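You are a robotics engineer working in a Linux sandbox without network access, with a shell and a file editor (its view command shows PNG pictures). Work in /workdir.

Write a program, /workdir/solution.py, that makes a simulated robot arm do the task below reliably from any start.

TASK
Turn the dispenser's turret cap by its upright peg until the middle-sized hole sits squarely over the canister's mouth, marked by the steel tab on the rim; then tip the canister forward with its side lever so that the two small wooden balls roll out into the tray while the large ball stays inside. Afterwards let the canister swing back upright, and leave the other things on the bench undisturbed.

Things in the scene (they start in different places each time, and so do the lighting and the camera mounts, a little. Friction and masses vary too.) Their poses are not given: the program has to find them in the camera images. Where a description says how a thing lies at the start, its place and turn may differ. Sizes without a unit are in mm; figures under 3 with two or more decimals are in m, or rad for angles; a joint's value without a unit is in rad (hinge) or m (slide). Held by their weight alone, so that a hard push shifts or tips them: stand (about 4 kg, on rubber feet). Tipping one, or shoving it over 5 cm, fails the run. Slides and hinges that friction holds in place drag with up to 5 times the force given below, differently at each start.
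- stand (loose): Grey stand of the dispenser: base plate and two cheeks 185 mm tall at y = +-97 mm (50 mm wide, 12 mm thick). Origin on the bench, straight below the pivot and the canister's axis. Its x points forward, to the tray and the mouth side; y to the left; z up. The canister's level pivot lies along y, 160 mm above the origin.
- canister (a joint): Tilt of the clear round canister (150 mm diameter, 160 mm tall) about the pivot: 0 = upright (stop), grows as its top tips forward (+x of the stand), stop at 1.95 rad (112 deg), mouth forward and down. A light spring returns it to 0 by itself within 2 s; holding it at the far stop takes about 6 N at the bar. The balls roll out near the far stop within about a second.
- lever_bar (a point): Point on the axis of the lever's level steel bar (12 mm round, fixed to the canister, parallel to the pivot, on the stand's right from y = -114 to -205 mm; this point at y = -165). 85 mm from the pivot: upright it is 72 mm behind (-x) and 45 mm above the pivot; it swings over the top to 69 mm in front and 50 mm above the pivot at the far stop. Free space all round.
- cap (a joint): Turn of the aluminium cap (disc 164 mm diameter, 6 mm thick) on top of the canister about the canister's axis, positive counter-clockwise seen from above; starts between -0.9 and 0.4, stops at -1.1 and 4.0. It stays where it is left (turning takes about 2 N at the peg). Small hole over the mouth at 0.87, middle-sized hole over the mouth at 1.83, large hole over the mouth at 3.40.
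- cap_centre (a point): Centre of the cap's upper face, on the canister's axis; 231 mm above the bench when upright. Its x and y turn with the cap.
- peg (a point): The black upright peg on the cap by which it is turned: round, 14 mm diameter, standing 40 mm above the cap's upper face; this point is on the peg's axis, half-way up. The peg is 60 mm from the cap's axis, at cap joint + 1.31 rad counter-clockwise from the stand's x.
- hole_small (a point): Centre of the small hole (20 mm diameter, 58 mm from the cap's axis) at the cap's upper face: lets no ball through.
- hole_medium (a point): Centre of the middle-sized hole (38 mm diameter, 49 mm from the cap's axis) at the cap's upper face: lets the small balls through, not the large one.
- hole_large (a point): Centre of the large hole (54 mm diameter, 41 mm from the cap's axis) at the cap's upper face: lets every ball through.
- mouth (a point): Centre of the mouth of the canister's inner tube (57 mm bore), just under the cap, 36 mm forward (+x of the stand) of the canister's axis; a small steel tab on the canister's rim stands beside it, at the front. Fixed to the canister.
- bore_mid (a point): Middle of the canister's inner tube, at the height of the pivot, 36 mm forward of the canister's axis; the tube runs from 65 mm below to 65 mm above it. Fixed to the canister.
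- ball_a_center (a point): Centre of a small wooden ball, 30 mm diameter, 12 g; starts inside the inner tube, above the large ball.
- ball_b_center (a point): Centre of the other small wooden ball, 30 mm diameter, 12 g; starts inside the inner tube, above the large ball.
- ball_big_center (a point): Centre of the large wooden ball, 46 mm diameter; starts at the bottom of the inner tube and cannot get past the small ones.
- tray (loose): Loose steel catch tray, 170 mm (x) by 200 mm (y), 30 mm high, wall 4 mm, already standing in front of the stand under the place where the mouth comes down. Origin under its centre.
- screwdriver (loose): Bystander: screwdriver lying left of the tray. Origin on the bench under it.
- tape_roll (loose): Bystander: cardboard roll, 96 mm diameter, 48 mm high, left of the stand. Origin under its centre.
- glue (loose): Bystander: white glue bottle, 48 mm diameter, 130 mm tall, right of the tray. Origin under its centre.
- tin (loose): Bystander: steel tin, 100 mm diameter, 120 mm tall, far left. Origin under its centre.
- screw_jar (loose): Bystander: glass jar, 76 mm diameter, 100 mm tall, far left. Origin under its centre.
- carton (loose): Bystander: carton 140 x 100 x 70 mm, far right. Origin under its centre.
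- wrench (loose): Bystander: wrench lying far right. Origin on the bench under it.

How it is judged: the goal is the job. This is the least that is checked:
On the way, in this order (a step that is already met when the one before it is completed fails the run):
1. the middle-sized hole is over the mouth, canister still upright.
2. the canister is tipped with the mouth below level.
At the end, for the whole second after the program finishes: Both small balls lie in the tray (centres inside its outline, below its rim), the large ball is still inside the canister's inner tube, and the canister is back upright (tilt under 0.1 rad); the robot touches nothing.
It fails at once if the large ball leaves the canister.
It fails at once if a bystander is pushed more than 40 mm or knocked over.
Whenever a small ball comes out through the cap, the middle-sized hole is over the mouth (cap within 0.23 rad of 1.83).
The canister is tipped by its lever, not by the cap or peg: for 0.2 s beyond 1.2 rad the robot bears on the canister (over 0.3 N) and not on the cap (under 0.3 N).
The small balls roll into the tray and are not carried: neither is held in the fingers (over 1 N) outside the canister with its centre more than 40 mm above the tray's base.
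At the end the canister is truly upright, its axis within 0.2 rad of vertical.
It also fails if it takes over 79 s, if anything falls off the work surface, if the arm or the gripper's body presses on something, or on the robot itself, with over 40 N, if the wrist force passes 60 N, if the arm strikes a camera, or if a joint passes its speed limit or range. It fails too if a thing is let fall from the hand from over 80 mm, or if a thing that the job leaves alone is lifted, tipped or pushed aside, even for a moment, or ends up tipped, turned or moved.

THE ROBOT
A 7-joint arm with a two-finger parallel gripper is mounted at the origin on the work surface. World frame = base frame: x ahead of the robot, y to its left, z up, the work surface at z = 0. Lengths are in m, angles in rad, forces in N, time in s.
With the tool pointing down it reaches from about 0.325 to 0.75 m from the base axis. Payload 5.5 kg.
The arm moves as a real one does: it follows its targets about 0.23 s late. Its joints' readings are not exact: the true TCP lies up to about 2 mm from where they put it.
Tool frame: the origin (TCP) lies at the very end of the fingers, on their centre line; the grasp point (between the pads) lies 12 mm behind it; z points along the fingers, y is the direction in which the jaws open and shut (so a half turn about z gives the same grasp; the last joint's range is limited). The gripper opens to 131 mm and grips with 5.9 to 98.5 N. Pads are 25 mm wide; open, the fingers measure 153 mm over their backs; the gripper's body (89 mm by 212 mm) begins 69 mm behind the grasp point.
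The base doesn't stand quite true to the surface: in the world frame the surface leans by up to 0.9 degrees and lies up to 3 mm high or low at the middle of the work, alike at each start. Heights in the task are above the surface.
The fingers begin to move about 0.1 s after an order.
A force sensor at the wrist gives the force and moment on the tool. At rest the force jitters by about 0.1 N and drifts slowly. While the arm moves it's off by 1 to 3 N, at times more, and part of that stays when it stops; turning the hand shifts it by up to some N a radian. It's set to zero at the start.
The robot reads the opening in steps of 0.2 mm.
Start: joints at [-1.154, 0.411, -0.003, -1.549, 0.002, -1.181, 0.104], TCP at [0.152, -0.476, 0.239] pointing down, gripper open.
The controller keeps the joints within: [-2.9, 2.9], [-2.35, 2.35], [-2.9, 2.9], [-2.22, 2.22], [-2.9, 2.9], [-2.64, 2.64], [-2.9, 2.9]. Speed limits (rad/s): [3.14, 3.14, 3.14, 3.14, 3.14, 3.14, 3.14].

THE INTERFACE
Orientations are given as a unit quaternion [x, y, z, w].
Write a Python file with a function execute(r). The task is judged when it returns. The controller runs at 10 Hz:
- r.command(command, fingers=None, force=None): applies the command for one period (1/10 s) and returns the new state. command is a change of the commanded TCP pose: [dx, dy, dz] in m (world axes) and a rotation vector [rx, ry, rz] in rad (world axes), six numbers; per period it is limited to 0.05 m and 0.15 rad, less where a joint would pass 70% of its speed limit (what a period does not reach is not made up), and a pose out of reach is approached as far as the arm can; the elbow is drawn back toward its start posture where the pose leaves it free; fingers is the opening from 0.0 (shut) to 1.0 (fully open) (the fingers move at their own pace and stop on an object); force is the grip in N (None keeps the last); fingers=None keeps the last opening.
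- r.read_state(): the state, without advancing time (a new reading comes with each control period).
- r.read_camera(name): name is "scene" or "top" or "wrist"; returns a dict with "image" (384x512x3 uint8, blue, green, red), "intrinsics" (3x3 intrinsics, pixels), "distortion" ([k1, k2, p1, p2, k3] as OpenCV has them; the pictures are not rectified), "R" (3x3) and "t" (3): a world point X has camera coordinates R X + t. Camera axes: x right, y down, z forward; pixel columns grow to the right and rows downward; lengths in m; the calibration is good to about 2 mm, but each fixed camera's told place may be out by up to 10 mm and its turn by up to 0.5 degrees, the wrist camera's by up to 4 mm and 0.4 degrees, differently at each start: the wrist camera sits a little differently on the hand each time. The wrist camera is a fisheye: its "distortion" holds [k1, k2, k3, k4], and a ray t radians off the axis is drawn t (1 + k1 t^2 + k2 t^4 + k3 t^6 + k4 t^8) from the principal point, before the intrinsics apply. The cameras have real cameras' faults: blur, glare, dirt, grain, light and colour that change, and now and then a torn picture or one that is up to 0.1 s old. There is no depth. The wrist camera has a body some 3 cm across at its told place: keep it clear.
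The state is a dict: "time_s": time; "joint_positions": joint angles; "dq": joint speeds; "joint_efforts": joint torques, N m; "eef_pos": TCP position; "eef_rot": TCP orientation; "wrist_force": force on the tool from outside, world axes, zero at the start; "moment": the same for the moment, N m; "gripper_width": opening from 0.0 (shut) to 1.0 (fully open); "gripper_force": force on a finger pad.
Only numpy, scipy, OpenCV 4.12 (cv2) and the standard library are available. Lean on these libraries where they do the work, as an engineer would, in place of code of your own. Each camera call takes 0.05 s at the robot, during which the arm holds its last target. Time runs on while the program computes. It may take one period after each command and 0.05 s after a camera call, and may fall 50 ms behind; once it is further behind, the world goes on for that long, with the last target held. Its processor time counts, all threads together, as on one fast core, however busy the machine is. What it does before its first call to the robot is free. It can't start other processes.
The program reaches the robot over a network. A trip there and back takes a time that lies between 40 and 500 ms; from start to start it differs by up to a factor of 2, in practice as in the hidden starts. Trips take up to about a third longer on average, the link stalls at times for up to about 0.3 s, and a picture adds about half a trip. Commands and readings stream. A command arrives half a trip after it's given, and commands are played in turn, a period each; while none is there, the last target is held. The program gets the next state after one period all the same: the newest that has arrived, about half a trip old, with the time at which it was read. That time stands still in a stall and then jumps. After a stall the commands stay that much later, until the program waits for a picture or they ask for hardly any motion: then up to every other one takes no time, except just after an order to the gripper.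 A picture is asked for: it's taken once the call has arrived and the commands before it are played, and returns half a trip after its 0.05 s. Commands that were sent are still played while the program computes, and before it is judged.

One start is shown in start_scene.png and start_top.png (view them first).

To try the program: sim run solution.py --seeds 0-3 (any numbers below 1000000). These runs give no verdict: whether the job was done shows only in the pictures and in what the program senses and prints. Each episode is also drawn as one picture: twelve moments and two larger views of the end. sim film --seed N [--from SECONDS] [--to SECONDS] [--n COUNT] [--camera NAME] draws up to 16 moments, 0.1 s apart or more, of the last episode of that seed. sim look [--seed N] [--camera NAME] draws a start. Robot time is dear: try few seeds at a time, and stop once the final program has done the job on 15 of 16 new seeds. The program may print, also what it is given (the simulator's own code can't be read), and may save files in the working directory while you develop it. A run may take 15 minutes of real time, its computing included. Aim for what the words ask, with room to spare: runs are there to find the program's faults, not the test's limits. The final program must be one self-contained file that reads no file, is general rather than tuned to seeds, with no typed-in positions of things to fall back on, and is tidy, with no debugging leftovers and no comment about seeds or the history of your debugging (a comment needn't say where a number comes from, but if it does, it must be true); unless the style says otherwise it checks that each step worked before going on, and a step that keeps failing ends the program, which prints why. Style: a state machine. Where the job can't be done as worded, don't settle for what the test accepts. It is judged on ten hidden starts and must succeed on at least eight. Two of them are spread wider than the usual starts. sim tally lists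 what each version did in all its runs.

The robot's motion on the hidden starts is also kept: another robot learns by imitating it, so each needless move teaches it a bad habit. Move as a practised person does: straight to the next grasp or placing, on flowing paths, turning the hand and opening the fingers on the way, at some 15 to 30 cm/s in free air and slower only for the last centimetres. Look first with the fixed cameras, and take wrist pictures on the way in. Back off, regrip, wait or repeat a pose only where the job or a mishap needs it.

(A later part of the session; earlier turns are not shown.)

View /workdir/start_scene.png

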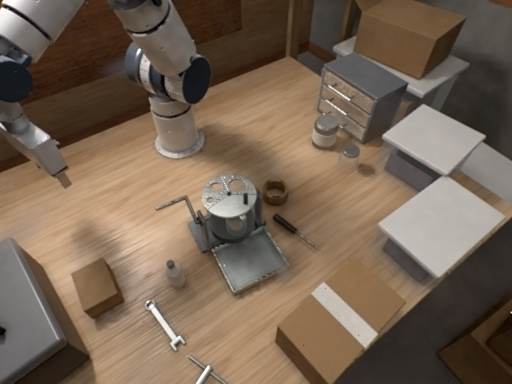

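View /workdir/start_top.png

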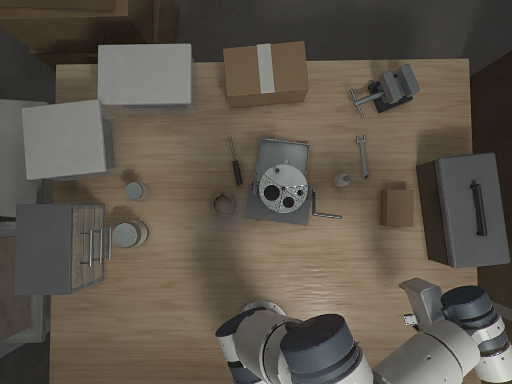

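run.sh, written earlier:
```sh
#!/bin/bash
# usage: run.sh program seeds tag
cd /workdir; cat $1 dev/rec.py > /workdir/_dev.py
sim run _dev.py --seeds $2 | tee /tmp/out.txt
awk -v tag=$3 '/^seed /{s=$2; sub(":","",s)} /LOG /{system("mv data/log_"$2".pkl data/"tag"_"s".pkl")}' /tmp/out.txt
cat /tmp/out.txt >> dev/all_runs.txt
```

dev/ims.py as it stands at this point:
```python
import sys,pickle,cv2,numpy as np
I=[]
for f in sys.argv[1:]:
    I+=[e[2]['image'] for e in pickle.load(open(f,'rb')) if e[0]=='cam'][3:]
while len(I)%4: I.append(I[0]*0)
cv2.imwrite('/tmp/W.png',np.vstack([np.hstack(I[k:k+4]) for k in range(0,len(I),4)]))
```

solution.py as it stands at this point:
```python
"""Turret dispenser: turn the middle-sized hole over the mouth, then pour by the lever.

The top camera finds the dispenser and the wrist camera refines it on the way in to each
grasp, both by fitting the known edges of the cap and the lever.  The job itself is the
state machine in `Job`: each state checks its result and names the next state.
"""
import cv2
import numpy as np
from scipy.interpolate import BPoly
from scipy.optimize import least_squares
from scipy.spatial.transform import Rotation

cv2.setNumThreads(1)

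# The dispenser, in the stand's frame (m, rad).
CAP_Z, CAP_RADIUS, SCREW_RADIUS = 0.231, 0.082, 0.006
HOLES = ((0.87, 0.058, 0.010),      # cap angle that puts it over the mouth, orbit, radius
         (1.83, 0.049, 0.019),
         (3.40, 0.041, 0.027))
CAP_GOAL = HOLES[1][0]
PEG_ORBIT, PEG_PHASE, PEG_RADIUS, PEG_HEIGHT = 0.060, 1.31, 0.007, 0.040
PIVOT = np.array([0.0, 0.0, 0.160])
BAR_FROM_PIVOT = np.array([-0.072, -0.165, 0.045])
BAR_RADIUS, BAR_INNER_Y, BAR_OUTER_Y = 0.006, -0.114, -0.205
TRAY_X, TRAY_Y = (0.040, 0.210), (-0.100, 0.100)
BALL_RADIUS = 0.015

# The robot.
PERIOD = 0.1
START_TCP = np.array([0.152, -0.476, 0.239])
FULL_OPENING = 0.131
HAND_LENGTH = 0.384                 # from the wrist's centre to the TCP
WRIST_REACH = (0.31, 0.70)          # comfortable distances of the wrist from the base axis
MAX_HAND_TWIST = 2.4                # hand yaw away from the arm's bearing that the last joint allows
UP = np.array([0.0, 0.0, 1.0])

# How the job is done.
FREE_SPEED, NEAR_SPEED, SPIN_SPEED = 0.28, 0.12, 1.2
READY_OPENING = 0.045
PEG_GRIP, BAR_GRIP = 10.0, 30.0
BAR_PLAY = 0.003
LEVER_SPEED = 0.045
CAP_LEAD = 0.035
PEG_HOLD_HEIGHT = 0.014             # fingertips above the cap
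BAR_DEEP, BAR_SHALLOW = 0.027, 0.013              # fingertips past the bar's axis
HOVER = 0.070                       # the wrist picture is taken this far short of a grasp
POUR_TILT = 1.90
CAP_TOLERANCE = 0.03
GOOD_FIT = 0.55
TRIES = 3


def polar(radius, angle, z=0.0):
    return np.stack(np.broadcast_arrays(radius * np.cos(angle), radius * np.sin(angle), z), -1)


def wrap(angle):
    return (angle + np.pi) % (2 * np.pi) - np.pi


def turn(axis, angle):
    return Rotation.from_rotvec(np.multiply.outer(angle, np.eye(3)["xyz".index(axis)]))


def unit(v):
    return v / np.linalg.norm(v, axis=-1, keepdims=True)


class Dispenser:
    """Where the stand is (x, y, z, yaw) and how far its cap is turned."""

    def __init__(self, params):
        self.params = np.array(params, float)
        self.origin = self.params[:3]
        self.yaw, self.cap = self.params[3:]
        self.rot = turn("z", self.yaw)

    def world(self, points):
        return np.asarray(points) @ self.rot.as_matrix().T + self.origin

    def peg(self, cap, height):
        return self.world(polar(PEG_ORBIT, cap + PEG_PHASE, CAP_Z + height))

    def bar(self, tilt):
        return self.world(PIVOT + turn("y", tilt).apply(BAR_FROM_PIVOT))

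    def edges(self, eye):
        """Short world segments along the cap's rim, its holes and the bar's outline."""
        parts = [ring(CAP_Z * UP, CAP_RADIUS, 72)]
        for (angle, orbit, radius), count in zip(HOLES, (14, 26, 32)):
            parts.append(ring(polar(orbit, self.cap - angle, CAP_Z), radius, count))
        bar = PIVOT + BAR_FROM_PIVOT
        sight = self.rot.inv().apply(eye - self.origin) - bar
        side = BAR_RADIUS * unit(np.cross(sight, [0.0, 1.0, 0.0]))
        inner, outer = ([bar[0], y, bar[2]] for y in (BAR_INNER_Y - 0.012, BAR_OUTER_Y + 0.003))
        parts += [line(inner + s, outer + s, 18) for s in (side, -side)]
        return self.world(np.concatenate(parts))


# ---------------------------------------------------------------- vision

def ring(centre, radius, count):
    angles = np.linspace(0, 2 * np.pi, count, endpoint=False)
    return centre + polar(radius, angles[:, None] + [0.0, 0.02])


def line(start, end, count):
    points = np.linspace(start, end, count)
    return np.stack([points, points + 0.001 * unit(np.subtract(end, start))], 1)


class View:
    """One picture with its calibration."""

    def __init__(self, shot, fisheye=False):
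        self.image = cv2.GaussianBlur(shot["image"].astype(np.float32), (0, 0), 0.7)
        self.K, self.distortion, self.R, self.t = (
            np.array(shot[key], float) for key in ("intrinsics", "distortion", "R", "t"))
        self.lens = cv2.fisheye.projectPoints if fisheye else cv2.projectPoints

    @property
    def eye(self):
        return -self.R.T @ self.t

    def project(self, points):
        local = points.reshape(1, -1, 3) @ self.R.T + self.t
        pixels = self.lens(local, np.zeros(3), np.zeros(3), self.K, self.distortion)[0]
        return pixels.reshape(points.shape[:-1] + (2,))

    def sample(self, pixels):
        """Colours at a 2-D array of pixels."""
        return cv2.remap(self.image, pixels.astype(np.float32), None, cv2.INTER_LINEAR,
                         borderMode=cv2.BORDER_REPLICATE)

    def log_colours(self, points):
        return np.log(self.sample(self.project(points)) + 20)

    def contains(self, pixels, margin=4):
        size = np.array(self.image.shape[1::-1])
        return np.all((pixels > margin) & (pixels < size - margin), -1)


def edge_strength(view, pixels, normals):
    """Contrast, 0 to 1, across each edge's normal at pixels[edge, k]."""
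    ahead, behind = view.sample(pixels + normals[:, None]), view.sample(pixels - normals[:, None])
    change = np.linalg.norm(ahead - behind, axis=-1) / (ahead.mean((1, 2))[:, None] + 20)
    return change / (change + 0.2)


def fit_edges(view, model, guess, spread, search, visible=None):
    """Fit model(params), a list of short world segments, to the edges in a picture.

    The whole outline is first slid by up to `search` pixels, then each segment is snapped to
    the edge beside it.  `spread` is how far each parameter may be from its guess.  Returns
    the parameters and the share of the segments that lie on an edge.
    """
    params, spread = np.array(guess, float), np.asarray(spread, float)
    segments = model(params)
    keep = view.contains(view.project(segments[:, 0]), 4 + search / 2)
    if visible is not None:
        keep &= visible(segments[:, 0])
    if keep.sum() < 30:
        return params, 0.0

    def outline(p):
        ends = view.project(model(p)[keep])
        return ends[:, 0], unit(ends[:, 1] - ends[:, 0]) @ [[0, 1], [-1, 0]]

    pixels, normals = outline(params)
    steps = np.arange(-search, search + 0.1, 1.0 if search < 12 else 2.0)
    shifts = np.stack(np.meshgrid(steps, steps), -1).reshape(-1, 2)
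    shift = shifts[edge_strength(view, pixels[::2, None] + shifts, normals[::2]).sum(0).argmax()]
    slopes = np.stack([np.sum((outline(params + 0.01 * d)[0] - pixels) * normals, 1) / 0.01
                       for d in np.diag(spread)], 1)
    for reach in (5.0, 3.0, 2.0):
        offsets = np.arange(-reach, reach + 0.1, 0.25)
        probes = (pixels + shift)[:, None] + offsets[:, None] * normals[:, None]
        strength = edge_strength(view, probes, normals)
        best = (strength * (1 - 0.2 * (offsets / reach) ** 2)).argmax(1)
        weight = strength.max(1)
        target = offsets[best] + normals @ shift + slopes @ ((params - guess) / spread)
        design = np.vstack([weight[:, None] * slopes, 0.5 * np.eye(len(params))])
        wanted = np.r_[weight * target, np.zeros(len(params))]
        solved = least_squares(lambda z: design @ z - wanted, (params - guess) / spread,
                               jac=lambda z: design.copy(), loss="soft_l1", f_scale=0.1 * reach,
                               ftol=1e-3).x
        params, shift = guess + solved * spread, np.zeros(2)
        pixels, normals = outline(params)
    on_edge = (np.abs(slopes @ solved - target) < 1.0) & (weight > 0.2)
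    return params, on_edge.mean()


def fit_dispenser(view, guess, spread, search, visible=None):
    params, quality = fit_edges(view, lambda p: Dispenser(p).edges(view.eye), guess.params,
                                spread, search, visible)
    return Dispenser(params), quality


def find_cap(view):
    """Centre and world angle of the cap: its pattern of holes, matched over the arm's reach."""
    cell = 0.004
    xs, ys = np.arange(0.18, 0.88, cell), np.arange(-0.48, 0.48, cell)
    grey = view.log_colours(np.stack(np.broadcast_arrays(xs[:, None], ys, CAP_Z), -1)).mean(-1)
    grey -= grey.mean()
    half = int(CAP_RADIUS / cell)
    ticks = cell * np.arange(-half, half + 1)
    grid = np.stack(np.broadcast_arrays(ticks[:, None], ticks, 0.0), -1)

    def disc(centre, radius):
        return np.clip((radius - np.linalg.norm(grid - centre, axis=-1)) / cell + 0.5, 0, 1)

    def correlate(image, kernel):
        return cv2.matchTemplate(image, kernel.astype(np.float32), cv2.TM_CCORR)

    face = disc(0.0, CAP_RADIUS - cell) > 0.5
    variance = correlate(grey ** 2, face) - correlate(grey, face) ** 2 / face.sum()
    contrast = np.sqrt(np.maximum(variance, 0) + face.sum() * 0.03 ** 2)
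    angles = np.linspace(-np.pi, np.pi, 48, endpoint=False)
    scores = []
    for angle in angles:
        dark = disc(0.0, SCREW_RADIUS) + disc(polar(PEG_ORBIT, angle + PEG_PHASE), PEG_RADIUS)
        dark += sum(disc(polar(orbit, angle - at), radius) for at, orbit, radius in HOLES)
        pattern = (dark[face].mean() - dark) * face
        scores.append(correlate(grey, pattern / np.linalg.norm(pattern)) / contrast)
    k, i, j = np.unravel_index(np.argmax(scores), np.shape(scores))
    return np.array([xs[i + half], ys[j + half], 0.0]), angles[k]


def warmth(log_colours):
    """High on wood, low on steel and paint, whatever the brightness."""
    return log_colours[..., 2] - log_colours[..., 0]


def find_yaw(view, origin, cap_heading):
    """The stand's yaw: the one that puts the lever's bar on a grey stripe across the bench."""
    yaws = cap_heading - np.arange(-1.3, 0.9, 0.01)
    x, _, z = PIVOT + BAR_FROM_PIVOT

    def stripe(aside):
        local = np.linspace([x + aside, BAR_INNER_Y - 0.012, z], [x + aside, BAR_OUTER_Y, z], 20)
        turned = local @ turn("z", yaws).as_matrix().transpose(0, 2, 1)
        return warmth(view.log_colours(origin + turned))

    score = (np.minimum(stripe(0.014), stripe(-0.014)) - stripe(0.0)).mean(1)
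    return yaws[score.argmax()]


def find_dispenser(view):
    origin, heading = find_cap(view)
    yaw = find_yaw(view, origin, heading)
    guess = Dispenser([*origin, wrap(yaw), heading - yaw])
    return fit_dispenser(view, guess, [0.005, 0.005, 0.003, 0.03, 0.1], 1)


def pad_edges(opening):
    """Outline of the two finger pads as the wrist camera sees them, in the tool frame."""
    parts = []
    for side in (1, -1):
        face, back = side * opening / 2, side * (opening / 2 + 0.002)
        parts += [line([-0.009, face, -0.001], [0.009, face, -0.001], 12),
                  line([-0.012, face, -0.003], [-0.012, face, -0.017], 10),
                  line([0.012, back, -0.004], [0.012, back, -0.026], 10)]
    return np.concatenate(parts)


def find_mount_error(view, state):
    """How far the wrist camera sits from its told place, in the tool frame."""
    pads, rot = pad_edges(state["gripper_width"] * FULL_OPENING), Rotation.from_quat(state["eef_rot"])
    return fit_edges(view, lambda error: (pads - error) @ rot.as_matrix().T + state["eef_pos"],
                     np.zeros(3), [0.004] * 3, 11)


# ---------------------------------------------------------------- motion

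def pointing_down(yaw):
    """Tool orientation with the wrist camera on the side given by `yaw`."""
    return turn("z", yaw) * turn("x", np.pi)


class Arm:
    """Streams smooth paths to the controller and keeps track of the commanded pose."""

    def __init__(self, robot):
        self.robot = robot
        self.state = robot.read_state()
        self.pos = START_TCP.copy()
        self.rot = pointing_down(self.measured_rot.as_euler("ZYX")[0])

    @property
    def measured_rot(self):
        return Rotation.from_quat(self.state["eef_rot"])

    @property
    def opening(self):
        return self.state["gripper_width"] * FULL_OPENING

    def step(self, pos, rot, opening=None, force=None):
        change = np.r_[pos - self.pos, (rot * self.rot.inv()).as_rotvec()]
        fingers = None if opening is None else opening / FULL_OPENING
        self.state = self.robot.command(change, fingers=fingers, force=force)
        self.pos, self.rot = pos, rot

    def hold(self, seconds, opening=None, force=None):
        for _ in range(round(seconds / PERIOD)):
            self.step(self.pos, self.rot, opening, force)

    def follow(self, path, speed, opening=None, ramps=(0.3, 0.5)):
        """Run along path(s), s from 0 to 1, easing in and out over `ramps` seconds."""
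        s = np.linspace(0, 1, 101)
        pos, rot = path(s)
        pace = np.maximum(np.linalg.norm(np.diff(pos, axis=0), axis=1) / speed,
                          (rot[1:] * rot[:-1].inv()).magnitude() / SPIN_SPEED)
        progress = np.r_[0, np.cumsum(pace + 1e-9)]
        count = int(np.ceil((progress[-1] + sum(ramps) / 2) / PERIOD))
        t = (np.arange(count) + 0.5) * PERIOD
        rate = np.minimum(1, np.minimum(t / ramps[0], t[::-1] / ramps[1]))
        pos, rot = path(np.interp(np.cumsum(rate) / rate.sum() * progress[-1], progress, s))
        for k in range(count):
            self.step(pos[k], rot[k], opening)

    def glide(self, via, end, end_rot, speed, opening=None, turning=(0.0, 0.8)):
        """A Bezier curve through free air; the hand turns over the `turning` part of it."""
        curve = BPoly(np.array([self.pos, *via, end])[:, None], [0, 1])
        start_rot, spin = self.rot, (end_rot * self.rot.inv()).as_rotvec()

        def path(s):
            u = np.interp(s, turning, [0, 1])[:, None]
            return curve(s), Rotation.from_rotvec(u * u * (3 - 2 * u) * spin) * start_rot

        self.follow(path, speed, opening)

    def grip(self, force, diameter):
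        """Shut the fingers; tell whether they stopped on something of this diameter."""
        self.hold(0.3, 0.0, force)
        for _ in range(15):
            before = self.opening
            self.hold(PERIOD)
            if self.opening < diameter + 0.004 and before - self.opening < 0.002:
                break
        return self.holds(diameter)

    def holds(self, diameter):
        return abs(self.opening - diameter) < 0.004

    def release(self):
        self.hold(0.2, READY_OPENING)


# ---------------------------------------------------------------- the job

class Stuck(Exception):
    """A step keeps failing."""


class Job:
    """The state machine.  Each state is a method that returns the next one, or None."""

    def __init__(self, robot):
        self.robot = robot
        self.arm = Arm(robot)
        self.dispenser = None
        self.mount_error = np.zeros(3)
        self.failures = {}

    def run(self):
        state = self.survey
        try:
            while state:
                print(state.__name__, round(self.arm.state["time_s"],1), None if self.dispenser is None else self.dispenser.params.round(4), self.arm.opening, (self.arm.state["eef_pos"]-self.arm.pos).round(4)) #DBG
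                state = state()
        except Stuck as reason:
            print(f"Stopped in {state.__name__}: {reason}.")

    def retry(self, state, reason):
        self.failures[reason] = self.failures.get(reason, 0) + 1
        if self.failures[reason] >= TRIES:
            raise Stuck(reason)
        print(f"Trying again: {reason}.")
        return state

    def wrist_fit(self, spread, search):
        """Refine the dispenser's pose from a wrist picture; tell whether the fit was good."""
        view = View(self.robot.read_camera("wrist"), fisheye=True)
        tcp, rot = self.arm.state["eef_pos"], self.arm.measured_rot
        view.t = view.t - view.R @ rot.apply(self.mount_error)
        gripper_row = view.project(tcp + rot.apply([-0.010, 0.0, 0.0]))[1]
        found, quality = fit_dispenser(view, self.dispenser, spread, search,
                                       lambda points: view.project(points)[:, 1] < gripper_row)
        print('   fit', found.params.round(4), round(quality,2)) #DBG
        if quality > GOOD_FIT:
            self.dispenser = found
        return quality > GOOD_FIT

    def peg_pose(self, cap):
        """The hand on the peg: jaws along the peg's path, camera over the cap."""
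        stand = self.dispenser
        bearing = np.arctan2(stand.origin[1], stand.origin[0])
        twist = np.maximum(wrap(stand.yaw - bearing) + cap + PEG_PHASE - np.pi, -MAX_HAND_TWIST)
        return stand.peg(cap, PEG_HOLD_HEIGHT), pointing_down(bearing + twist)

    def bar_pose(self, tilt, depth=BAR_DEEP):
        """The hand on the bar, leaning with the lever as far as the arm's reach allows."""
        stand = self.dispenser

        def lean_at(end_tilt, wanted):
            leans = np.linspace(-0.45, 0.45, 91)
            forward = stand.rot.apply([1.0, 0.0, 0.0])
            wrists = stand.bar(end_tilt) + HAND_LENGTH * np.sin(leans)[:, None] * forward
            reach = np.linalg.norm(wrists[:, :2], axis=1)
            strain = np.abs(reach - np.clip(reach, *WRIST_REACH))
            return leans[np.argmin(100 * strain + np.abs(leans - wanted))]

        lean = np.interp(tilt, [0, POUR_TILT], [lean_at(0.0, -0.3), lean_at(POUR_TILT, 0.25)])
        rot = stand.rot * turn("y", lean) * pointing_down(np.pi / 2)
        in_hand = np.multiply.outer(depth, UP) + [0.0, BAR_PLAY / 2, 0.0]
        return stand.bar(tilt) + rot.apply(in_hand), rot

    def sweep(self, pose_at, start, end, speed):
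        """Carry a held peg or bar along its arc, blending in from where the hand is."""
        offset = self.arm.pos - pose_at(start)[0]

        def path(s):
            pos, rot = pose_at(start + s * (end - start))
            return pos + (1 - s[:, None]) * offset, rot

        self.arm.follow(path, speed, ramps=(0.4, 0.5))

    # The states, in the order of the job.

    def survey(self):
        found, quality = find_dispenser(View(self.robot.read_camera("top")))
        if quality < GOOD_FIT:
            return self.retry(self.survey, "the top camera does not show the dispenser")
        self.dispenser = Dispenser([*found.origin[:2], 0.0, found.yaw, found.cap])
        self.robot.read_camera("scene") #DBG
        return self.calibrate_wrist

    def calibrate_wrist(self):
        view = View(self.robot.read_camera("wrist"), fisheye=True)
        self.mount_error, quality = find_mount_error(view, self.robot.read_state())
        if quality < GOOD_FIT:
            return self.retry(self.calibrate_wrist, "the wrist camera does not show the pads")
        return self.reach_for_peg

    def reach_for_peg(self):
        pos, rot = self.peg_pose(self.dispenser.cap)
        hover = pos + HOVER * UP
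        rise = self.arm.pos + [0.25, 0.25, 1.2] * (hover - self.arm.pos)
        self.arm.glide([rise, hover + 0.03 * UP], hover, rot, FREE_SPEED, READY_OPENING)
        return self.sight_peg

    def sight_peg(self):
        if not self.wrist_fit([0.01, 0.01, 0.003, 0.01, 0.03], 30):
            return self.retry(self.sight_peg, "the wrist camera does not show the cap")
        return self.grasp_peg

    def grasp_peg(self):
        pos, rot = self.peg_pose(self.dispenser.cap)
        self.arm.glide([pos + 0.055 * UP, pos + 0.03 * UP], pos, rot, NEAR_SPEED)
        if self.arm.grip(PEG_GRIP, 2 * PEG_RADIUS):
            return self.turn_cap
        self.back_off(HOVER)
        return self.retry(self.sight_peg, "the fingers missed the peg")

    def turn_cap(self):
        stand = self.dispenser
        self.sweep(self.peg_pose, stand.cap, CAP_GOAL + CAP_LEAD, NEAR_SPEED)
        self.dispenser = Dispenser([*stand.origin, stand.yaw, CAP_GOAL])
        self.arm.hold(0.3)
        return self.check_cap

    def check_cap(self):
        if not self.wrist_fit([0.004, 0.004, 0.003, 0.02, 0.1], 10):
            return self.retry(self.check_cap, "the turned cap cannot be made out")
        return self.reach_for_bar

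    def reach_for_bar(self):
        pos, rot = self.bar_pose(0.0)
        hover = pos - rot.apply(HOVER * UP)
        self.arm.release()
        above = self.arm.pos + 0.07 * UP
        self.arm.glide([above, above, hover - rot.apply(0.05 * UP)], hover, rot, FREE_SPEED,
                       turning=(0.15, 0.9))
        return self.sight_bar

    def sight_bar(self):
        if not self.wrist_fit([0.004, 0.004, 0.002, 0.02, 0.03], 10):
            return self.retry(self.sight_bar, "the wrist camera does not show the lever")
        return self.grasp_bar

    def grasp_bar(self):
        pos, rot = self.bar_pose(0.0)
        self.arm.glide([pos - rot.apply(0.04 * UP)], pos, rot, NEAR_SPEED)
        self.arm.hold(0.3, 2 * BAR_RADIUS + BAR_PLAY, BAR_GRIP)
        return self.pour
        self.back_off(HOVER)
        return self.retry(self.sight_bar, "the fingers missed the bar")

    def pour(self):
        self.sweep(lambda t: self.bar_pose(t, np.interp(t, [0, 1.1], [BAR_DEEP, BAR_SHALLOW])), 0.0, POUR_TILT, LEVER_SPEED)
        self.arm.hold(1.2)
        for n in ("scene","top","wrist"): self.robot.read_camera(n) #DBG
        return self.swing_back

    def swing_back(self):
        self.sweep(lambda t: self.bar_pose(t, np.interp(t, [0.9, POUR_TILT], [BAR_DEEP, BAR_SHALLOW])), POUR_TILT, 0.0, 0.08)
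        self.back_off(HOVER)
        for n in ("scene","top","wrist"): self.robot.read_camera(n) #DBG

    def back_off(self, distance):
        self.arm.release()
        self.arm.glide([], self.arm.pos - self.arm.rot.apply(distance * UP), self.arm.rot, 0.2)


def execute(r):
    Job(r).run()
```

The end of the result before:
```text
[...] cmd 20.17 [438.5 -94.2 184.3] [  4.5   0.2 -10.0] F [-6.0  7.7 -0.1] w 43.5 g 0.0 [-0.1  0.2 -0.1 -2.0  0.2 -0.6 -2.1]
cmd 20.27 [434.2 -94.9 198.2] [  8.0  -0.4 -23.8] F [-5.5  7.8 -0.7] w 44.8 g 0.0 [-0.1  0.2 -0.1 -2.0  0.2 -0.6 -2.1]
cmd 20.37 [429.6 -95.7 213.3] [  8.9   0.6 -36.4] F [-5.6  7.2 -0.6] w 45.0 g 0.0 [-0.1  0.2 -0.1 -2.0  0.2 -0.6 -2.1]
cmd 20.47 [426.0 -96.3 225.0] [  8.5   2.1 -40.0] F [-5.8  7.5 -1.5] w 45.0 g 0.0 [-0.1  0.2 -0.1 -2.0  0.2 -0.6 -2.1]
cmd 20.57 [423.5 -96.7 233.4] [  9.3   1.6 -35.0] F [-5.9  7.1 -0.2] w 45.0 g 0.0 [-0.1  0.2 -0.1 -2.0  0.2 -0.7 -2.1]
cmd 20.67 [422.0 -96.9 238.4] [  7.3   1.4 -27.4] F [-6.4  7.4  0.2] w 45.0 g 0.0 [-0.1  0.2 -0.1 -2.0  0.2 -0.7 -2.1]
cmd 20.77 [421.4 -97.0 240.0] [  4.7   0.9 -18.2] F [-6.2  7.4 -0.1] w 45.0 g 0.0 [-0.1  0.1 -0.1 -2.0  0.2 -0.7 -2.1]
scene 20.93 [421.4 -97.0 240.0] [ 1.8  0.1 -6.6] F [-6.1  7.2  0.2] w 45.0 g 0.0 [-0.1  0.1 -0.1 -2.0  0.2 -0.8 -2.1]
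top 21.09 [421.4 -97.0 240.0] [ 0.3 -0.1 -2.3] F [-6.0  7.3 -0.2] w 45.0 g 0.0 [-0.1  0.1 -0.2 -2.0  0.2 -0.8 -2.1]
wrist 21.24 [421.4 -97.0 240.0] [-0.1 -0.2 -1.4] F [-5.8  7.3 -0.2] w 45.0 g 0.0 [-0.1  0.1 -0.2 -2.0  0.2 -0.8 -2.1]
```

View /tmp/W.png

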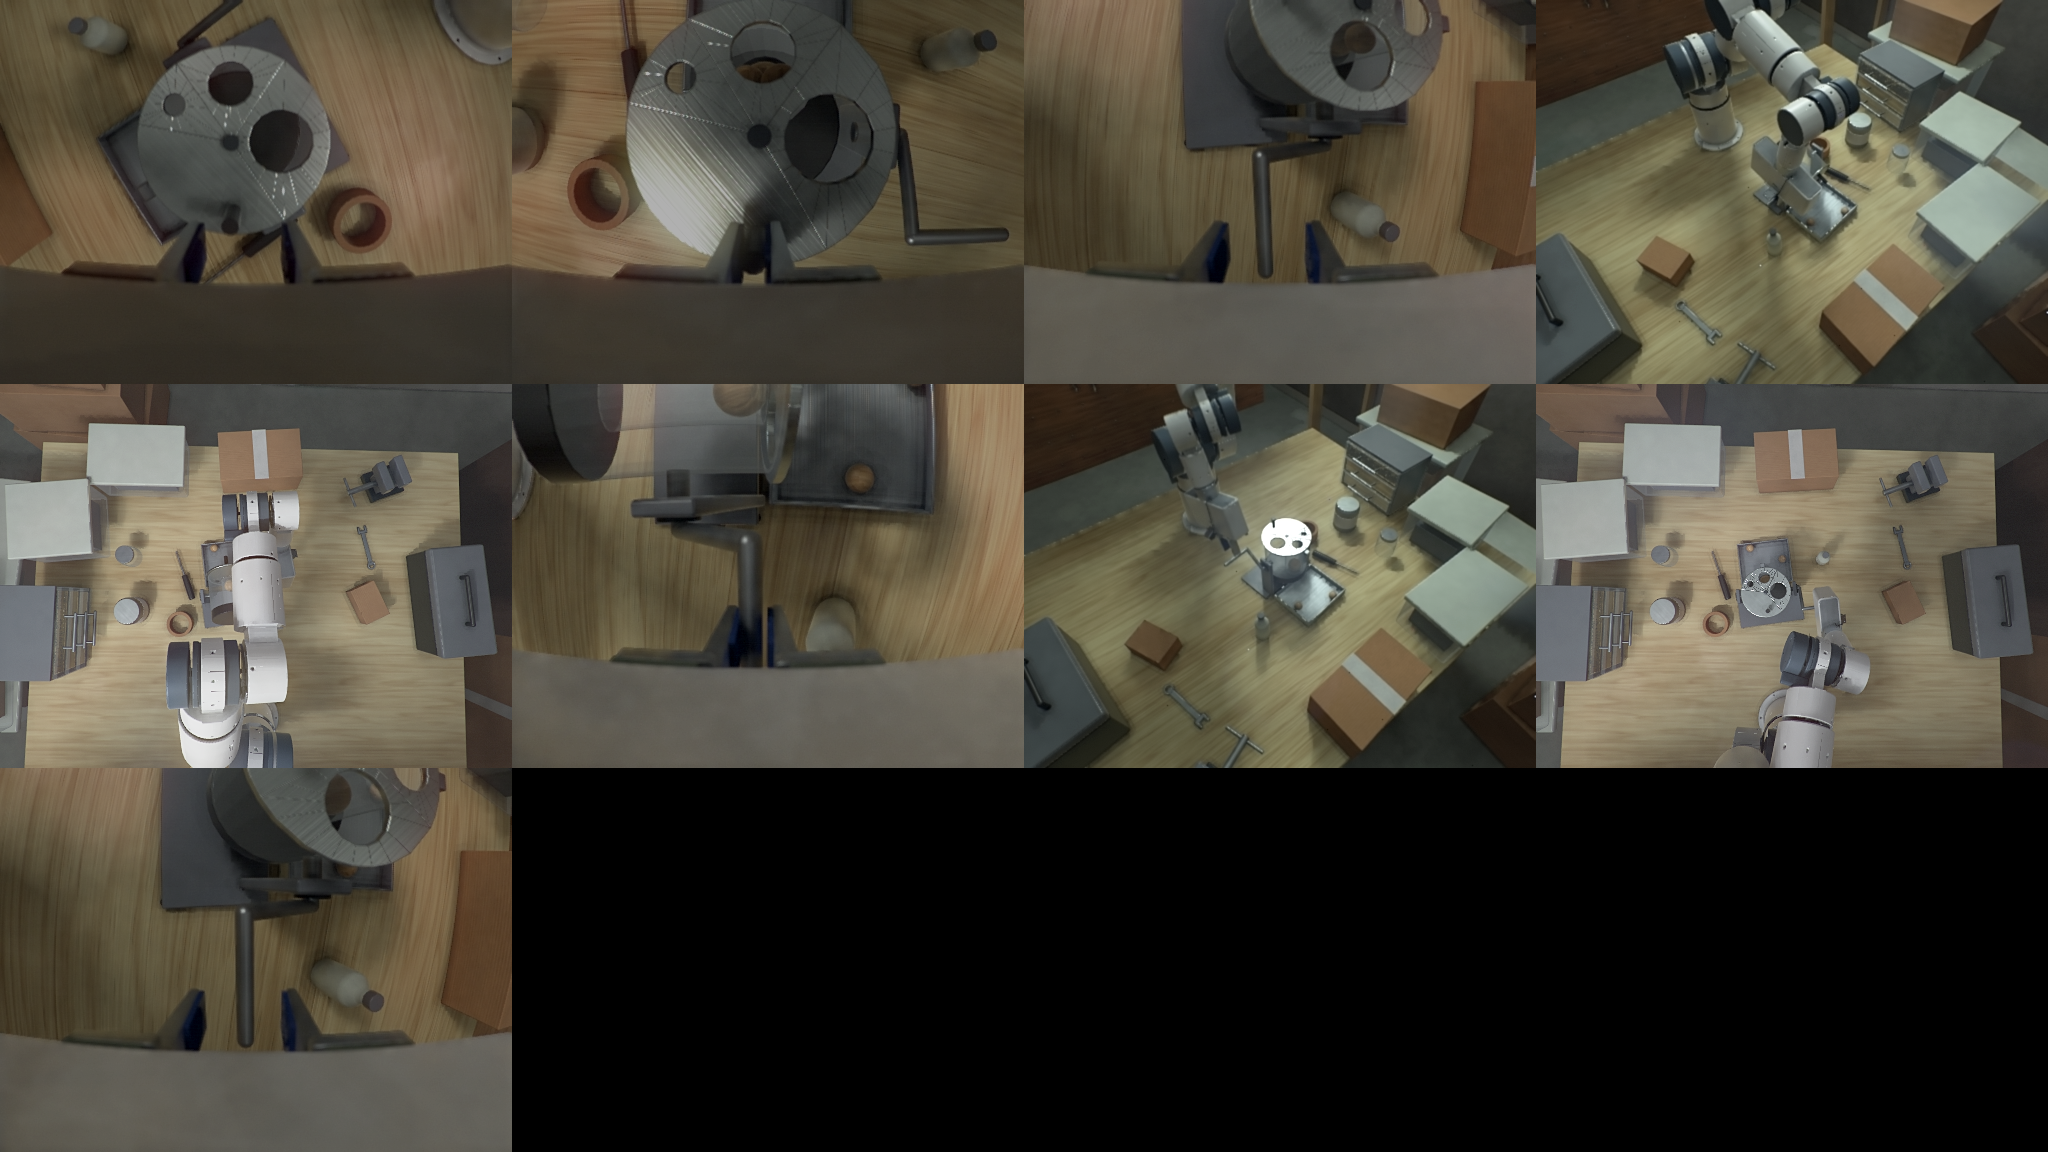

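```bash
cd /workdir; python3 - <<'E'
s=open('solution.py').read()
s=s.replace('BAR_DEEP, BAR_SHALLOW = 0.027, 0.013','BAR_DEEP, BAR_SHALLOW = 0.025, 0.013')
s=s.replace('np.interp(t, [0, 1.1], [BAR_DEEP, BAR_SHALLOW])','np.interp(t, [0, 0.75, POUR_TILT], [0.025, 0.014, 0.019])')
s=s.replace('np.interp(t, [0.9, POUR_TILT], [BAR_DEEP, BAR_SHALLOW])','np.interp(t, [0.9, POUR_TILT], [0.029, 0.019])')
open('solution.py','w').write(s)
s=s.replace('''        return self.swing_back
''','''        p=self.arm.pos; f=self.dispenser.rot.apply([1.,0,0])
        for k in range(1,21):
            self.arm.step(p+f*k*0.0005,self.arm.rot)
        self.arm.hold(.4); self.robot.read_camera("wrist")
        self.arm.glide([],p,self.arm.rot,.05)
        return self.swing_back
''')
open('dev/e2.py','w').write(s)
E
dev/run.sh dev/e2.py 0,4,10 e2 | grep -v '^    [a-z_]* [0-9]'; cat > dev/pl.py <<'E'
import sys,pickle,cv2,numpy as np
from scipy.spatial.transform import Rotation
rows=[]
for f in sys.argv[1:]:
    L=pickle.load(open(f,'rb')); S=[e[-1] for e in L]; t=np.array([s['time_s'] for s in S])
    im=np.full((300,1800,3),255,np.uint8); X=lambda t:(t*62+20)
    for v in range(-15,26,5): cv2.line(im,(0,190-v*7),(1800,190-v*7),(210,210,210) if v else (0,0,0)); cv2.putText(im,str(v),(0,190-v*7),0,.35,(0,0,0))
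    for k in range(29): cv2.putText(im,str(k),(X(k),298),0,.35,(0,0,0))
    F=np.array([s['wrist_force'] for s in S]); g=np.array([s['gripper_force'] for s in S])*2
    for y,c in ((F[:,0],(0,0,255)),(F[:,1],(0,160,0)),(F[:,2],(255,0,0)),(g,(0,0,0))):
        cv2.polylines(im,[np.c_[X(t),190-y*7].astype(np.int32)],False,c,1,cv2.LINE_AA)
    for e in L:
        if e[0]=='cam': cv2.line(im,(int(X(e[-1]['time_s'])),0),(int(X(e[-1]['time_s'])),20),(255,0,255))
    cv2.putText(im,f,(40,30),0,.5,(0,0,0)); rows.append(im)
cv2.imwrite('/tmp/P.png',np.vstack(rows))
E
python3 dev/pl.py data/e2_{0,4,10}.pkl; cat > dev/ims.py <<'E'
import sys,pickle,cv2,numpy as np
I=[]; idx=eval(sys.argv[1])
for f in sys.argv[2:]:
    C=[e[2]['image'] for e in pickle.load(open(f,'rb')) if e[0]=='cam']; I+=[C[k] for k in idx]
while len(I)%4: I.append(I[0]*0)
cv2.imwrite('/tmp/W.png',np.vstack([np.hstack(I[k:k+4]) for k in range(0,len(I),4)]))
E
python3 dev/ims.py [-5,-4,-3,-2] data/e2_{0,4,10}.pkl
```

View /tmp/P.png

View /tmp/W.png

```text
seed 0: ran (25.81 s, 0.11 s of it while the program computed)
  peaks (forces smoothed over 0.04 s; joint_speed as a share of its limit): {'wrist_N': 24.36, 'joint_speed': 0.56}
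  printed:
       fit [ 0.5694  0.0501 -0.0038  0.3158  0.3915] 0.8
       fit [ 0.5682  0.0488 -0.0033  0.3279  1.7935] 0.73
       fit [ 0.5689  0.0483 -0.0079  0.3303  1.8469] 0.6
    LOG bce1ad
seed 4: ran (26.79 s, 0.12 s of it while the program computed)
  peaks (forces smoothed over 0.04 s; joint_speed as a share of its limit): {'wrist_N': 22.86, 'joint_speed': 0.57}
  printed:
       fit [ 0.5584  0.1213 -0.0053  0.2717 -0.6691] 0.98
       fit [ 0.5569  0.1215 -0.0039  0.2763  1.8343] 0.94
       fit [ 0.5566  0.1209 -0.0069  0.2895  1.8721] 0.93
    LOG bca0c2
seed 10: ran (26.5 s, 0.09 s of it while the program computed)
  peaks (forces smoothed over 0.04 s; joint_speed as a share of its limit): {'wrist_N': 20.92, 'joint_speed': 0.48}
  printed:
       fit [ 0.6004 -0.0143 -0.0045 -0.3676 -0.3339] 0.99
       fit [ 0.5996 -0.0139 -0.0033 -0.3743  1.8381] 0.91
       fit [ 0.6001 -0.0143 -0.0062 -0.3686  1.8747] 0.95
    LOG a75251
seed 0 drawn, picture: /workdir/pics/film_21_0.png
seed 4 drawn, picture: /workdir/pics/film_21_4.png
seed 10 drawn, picture: /workdir/pics/film_21_10.png
3 run
```

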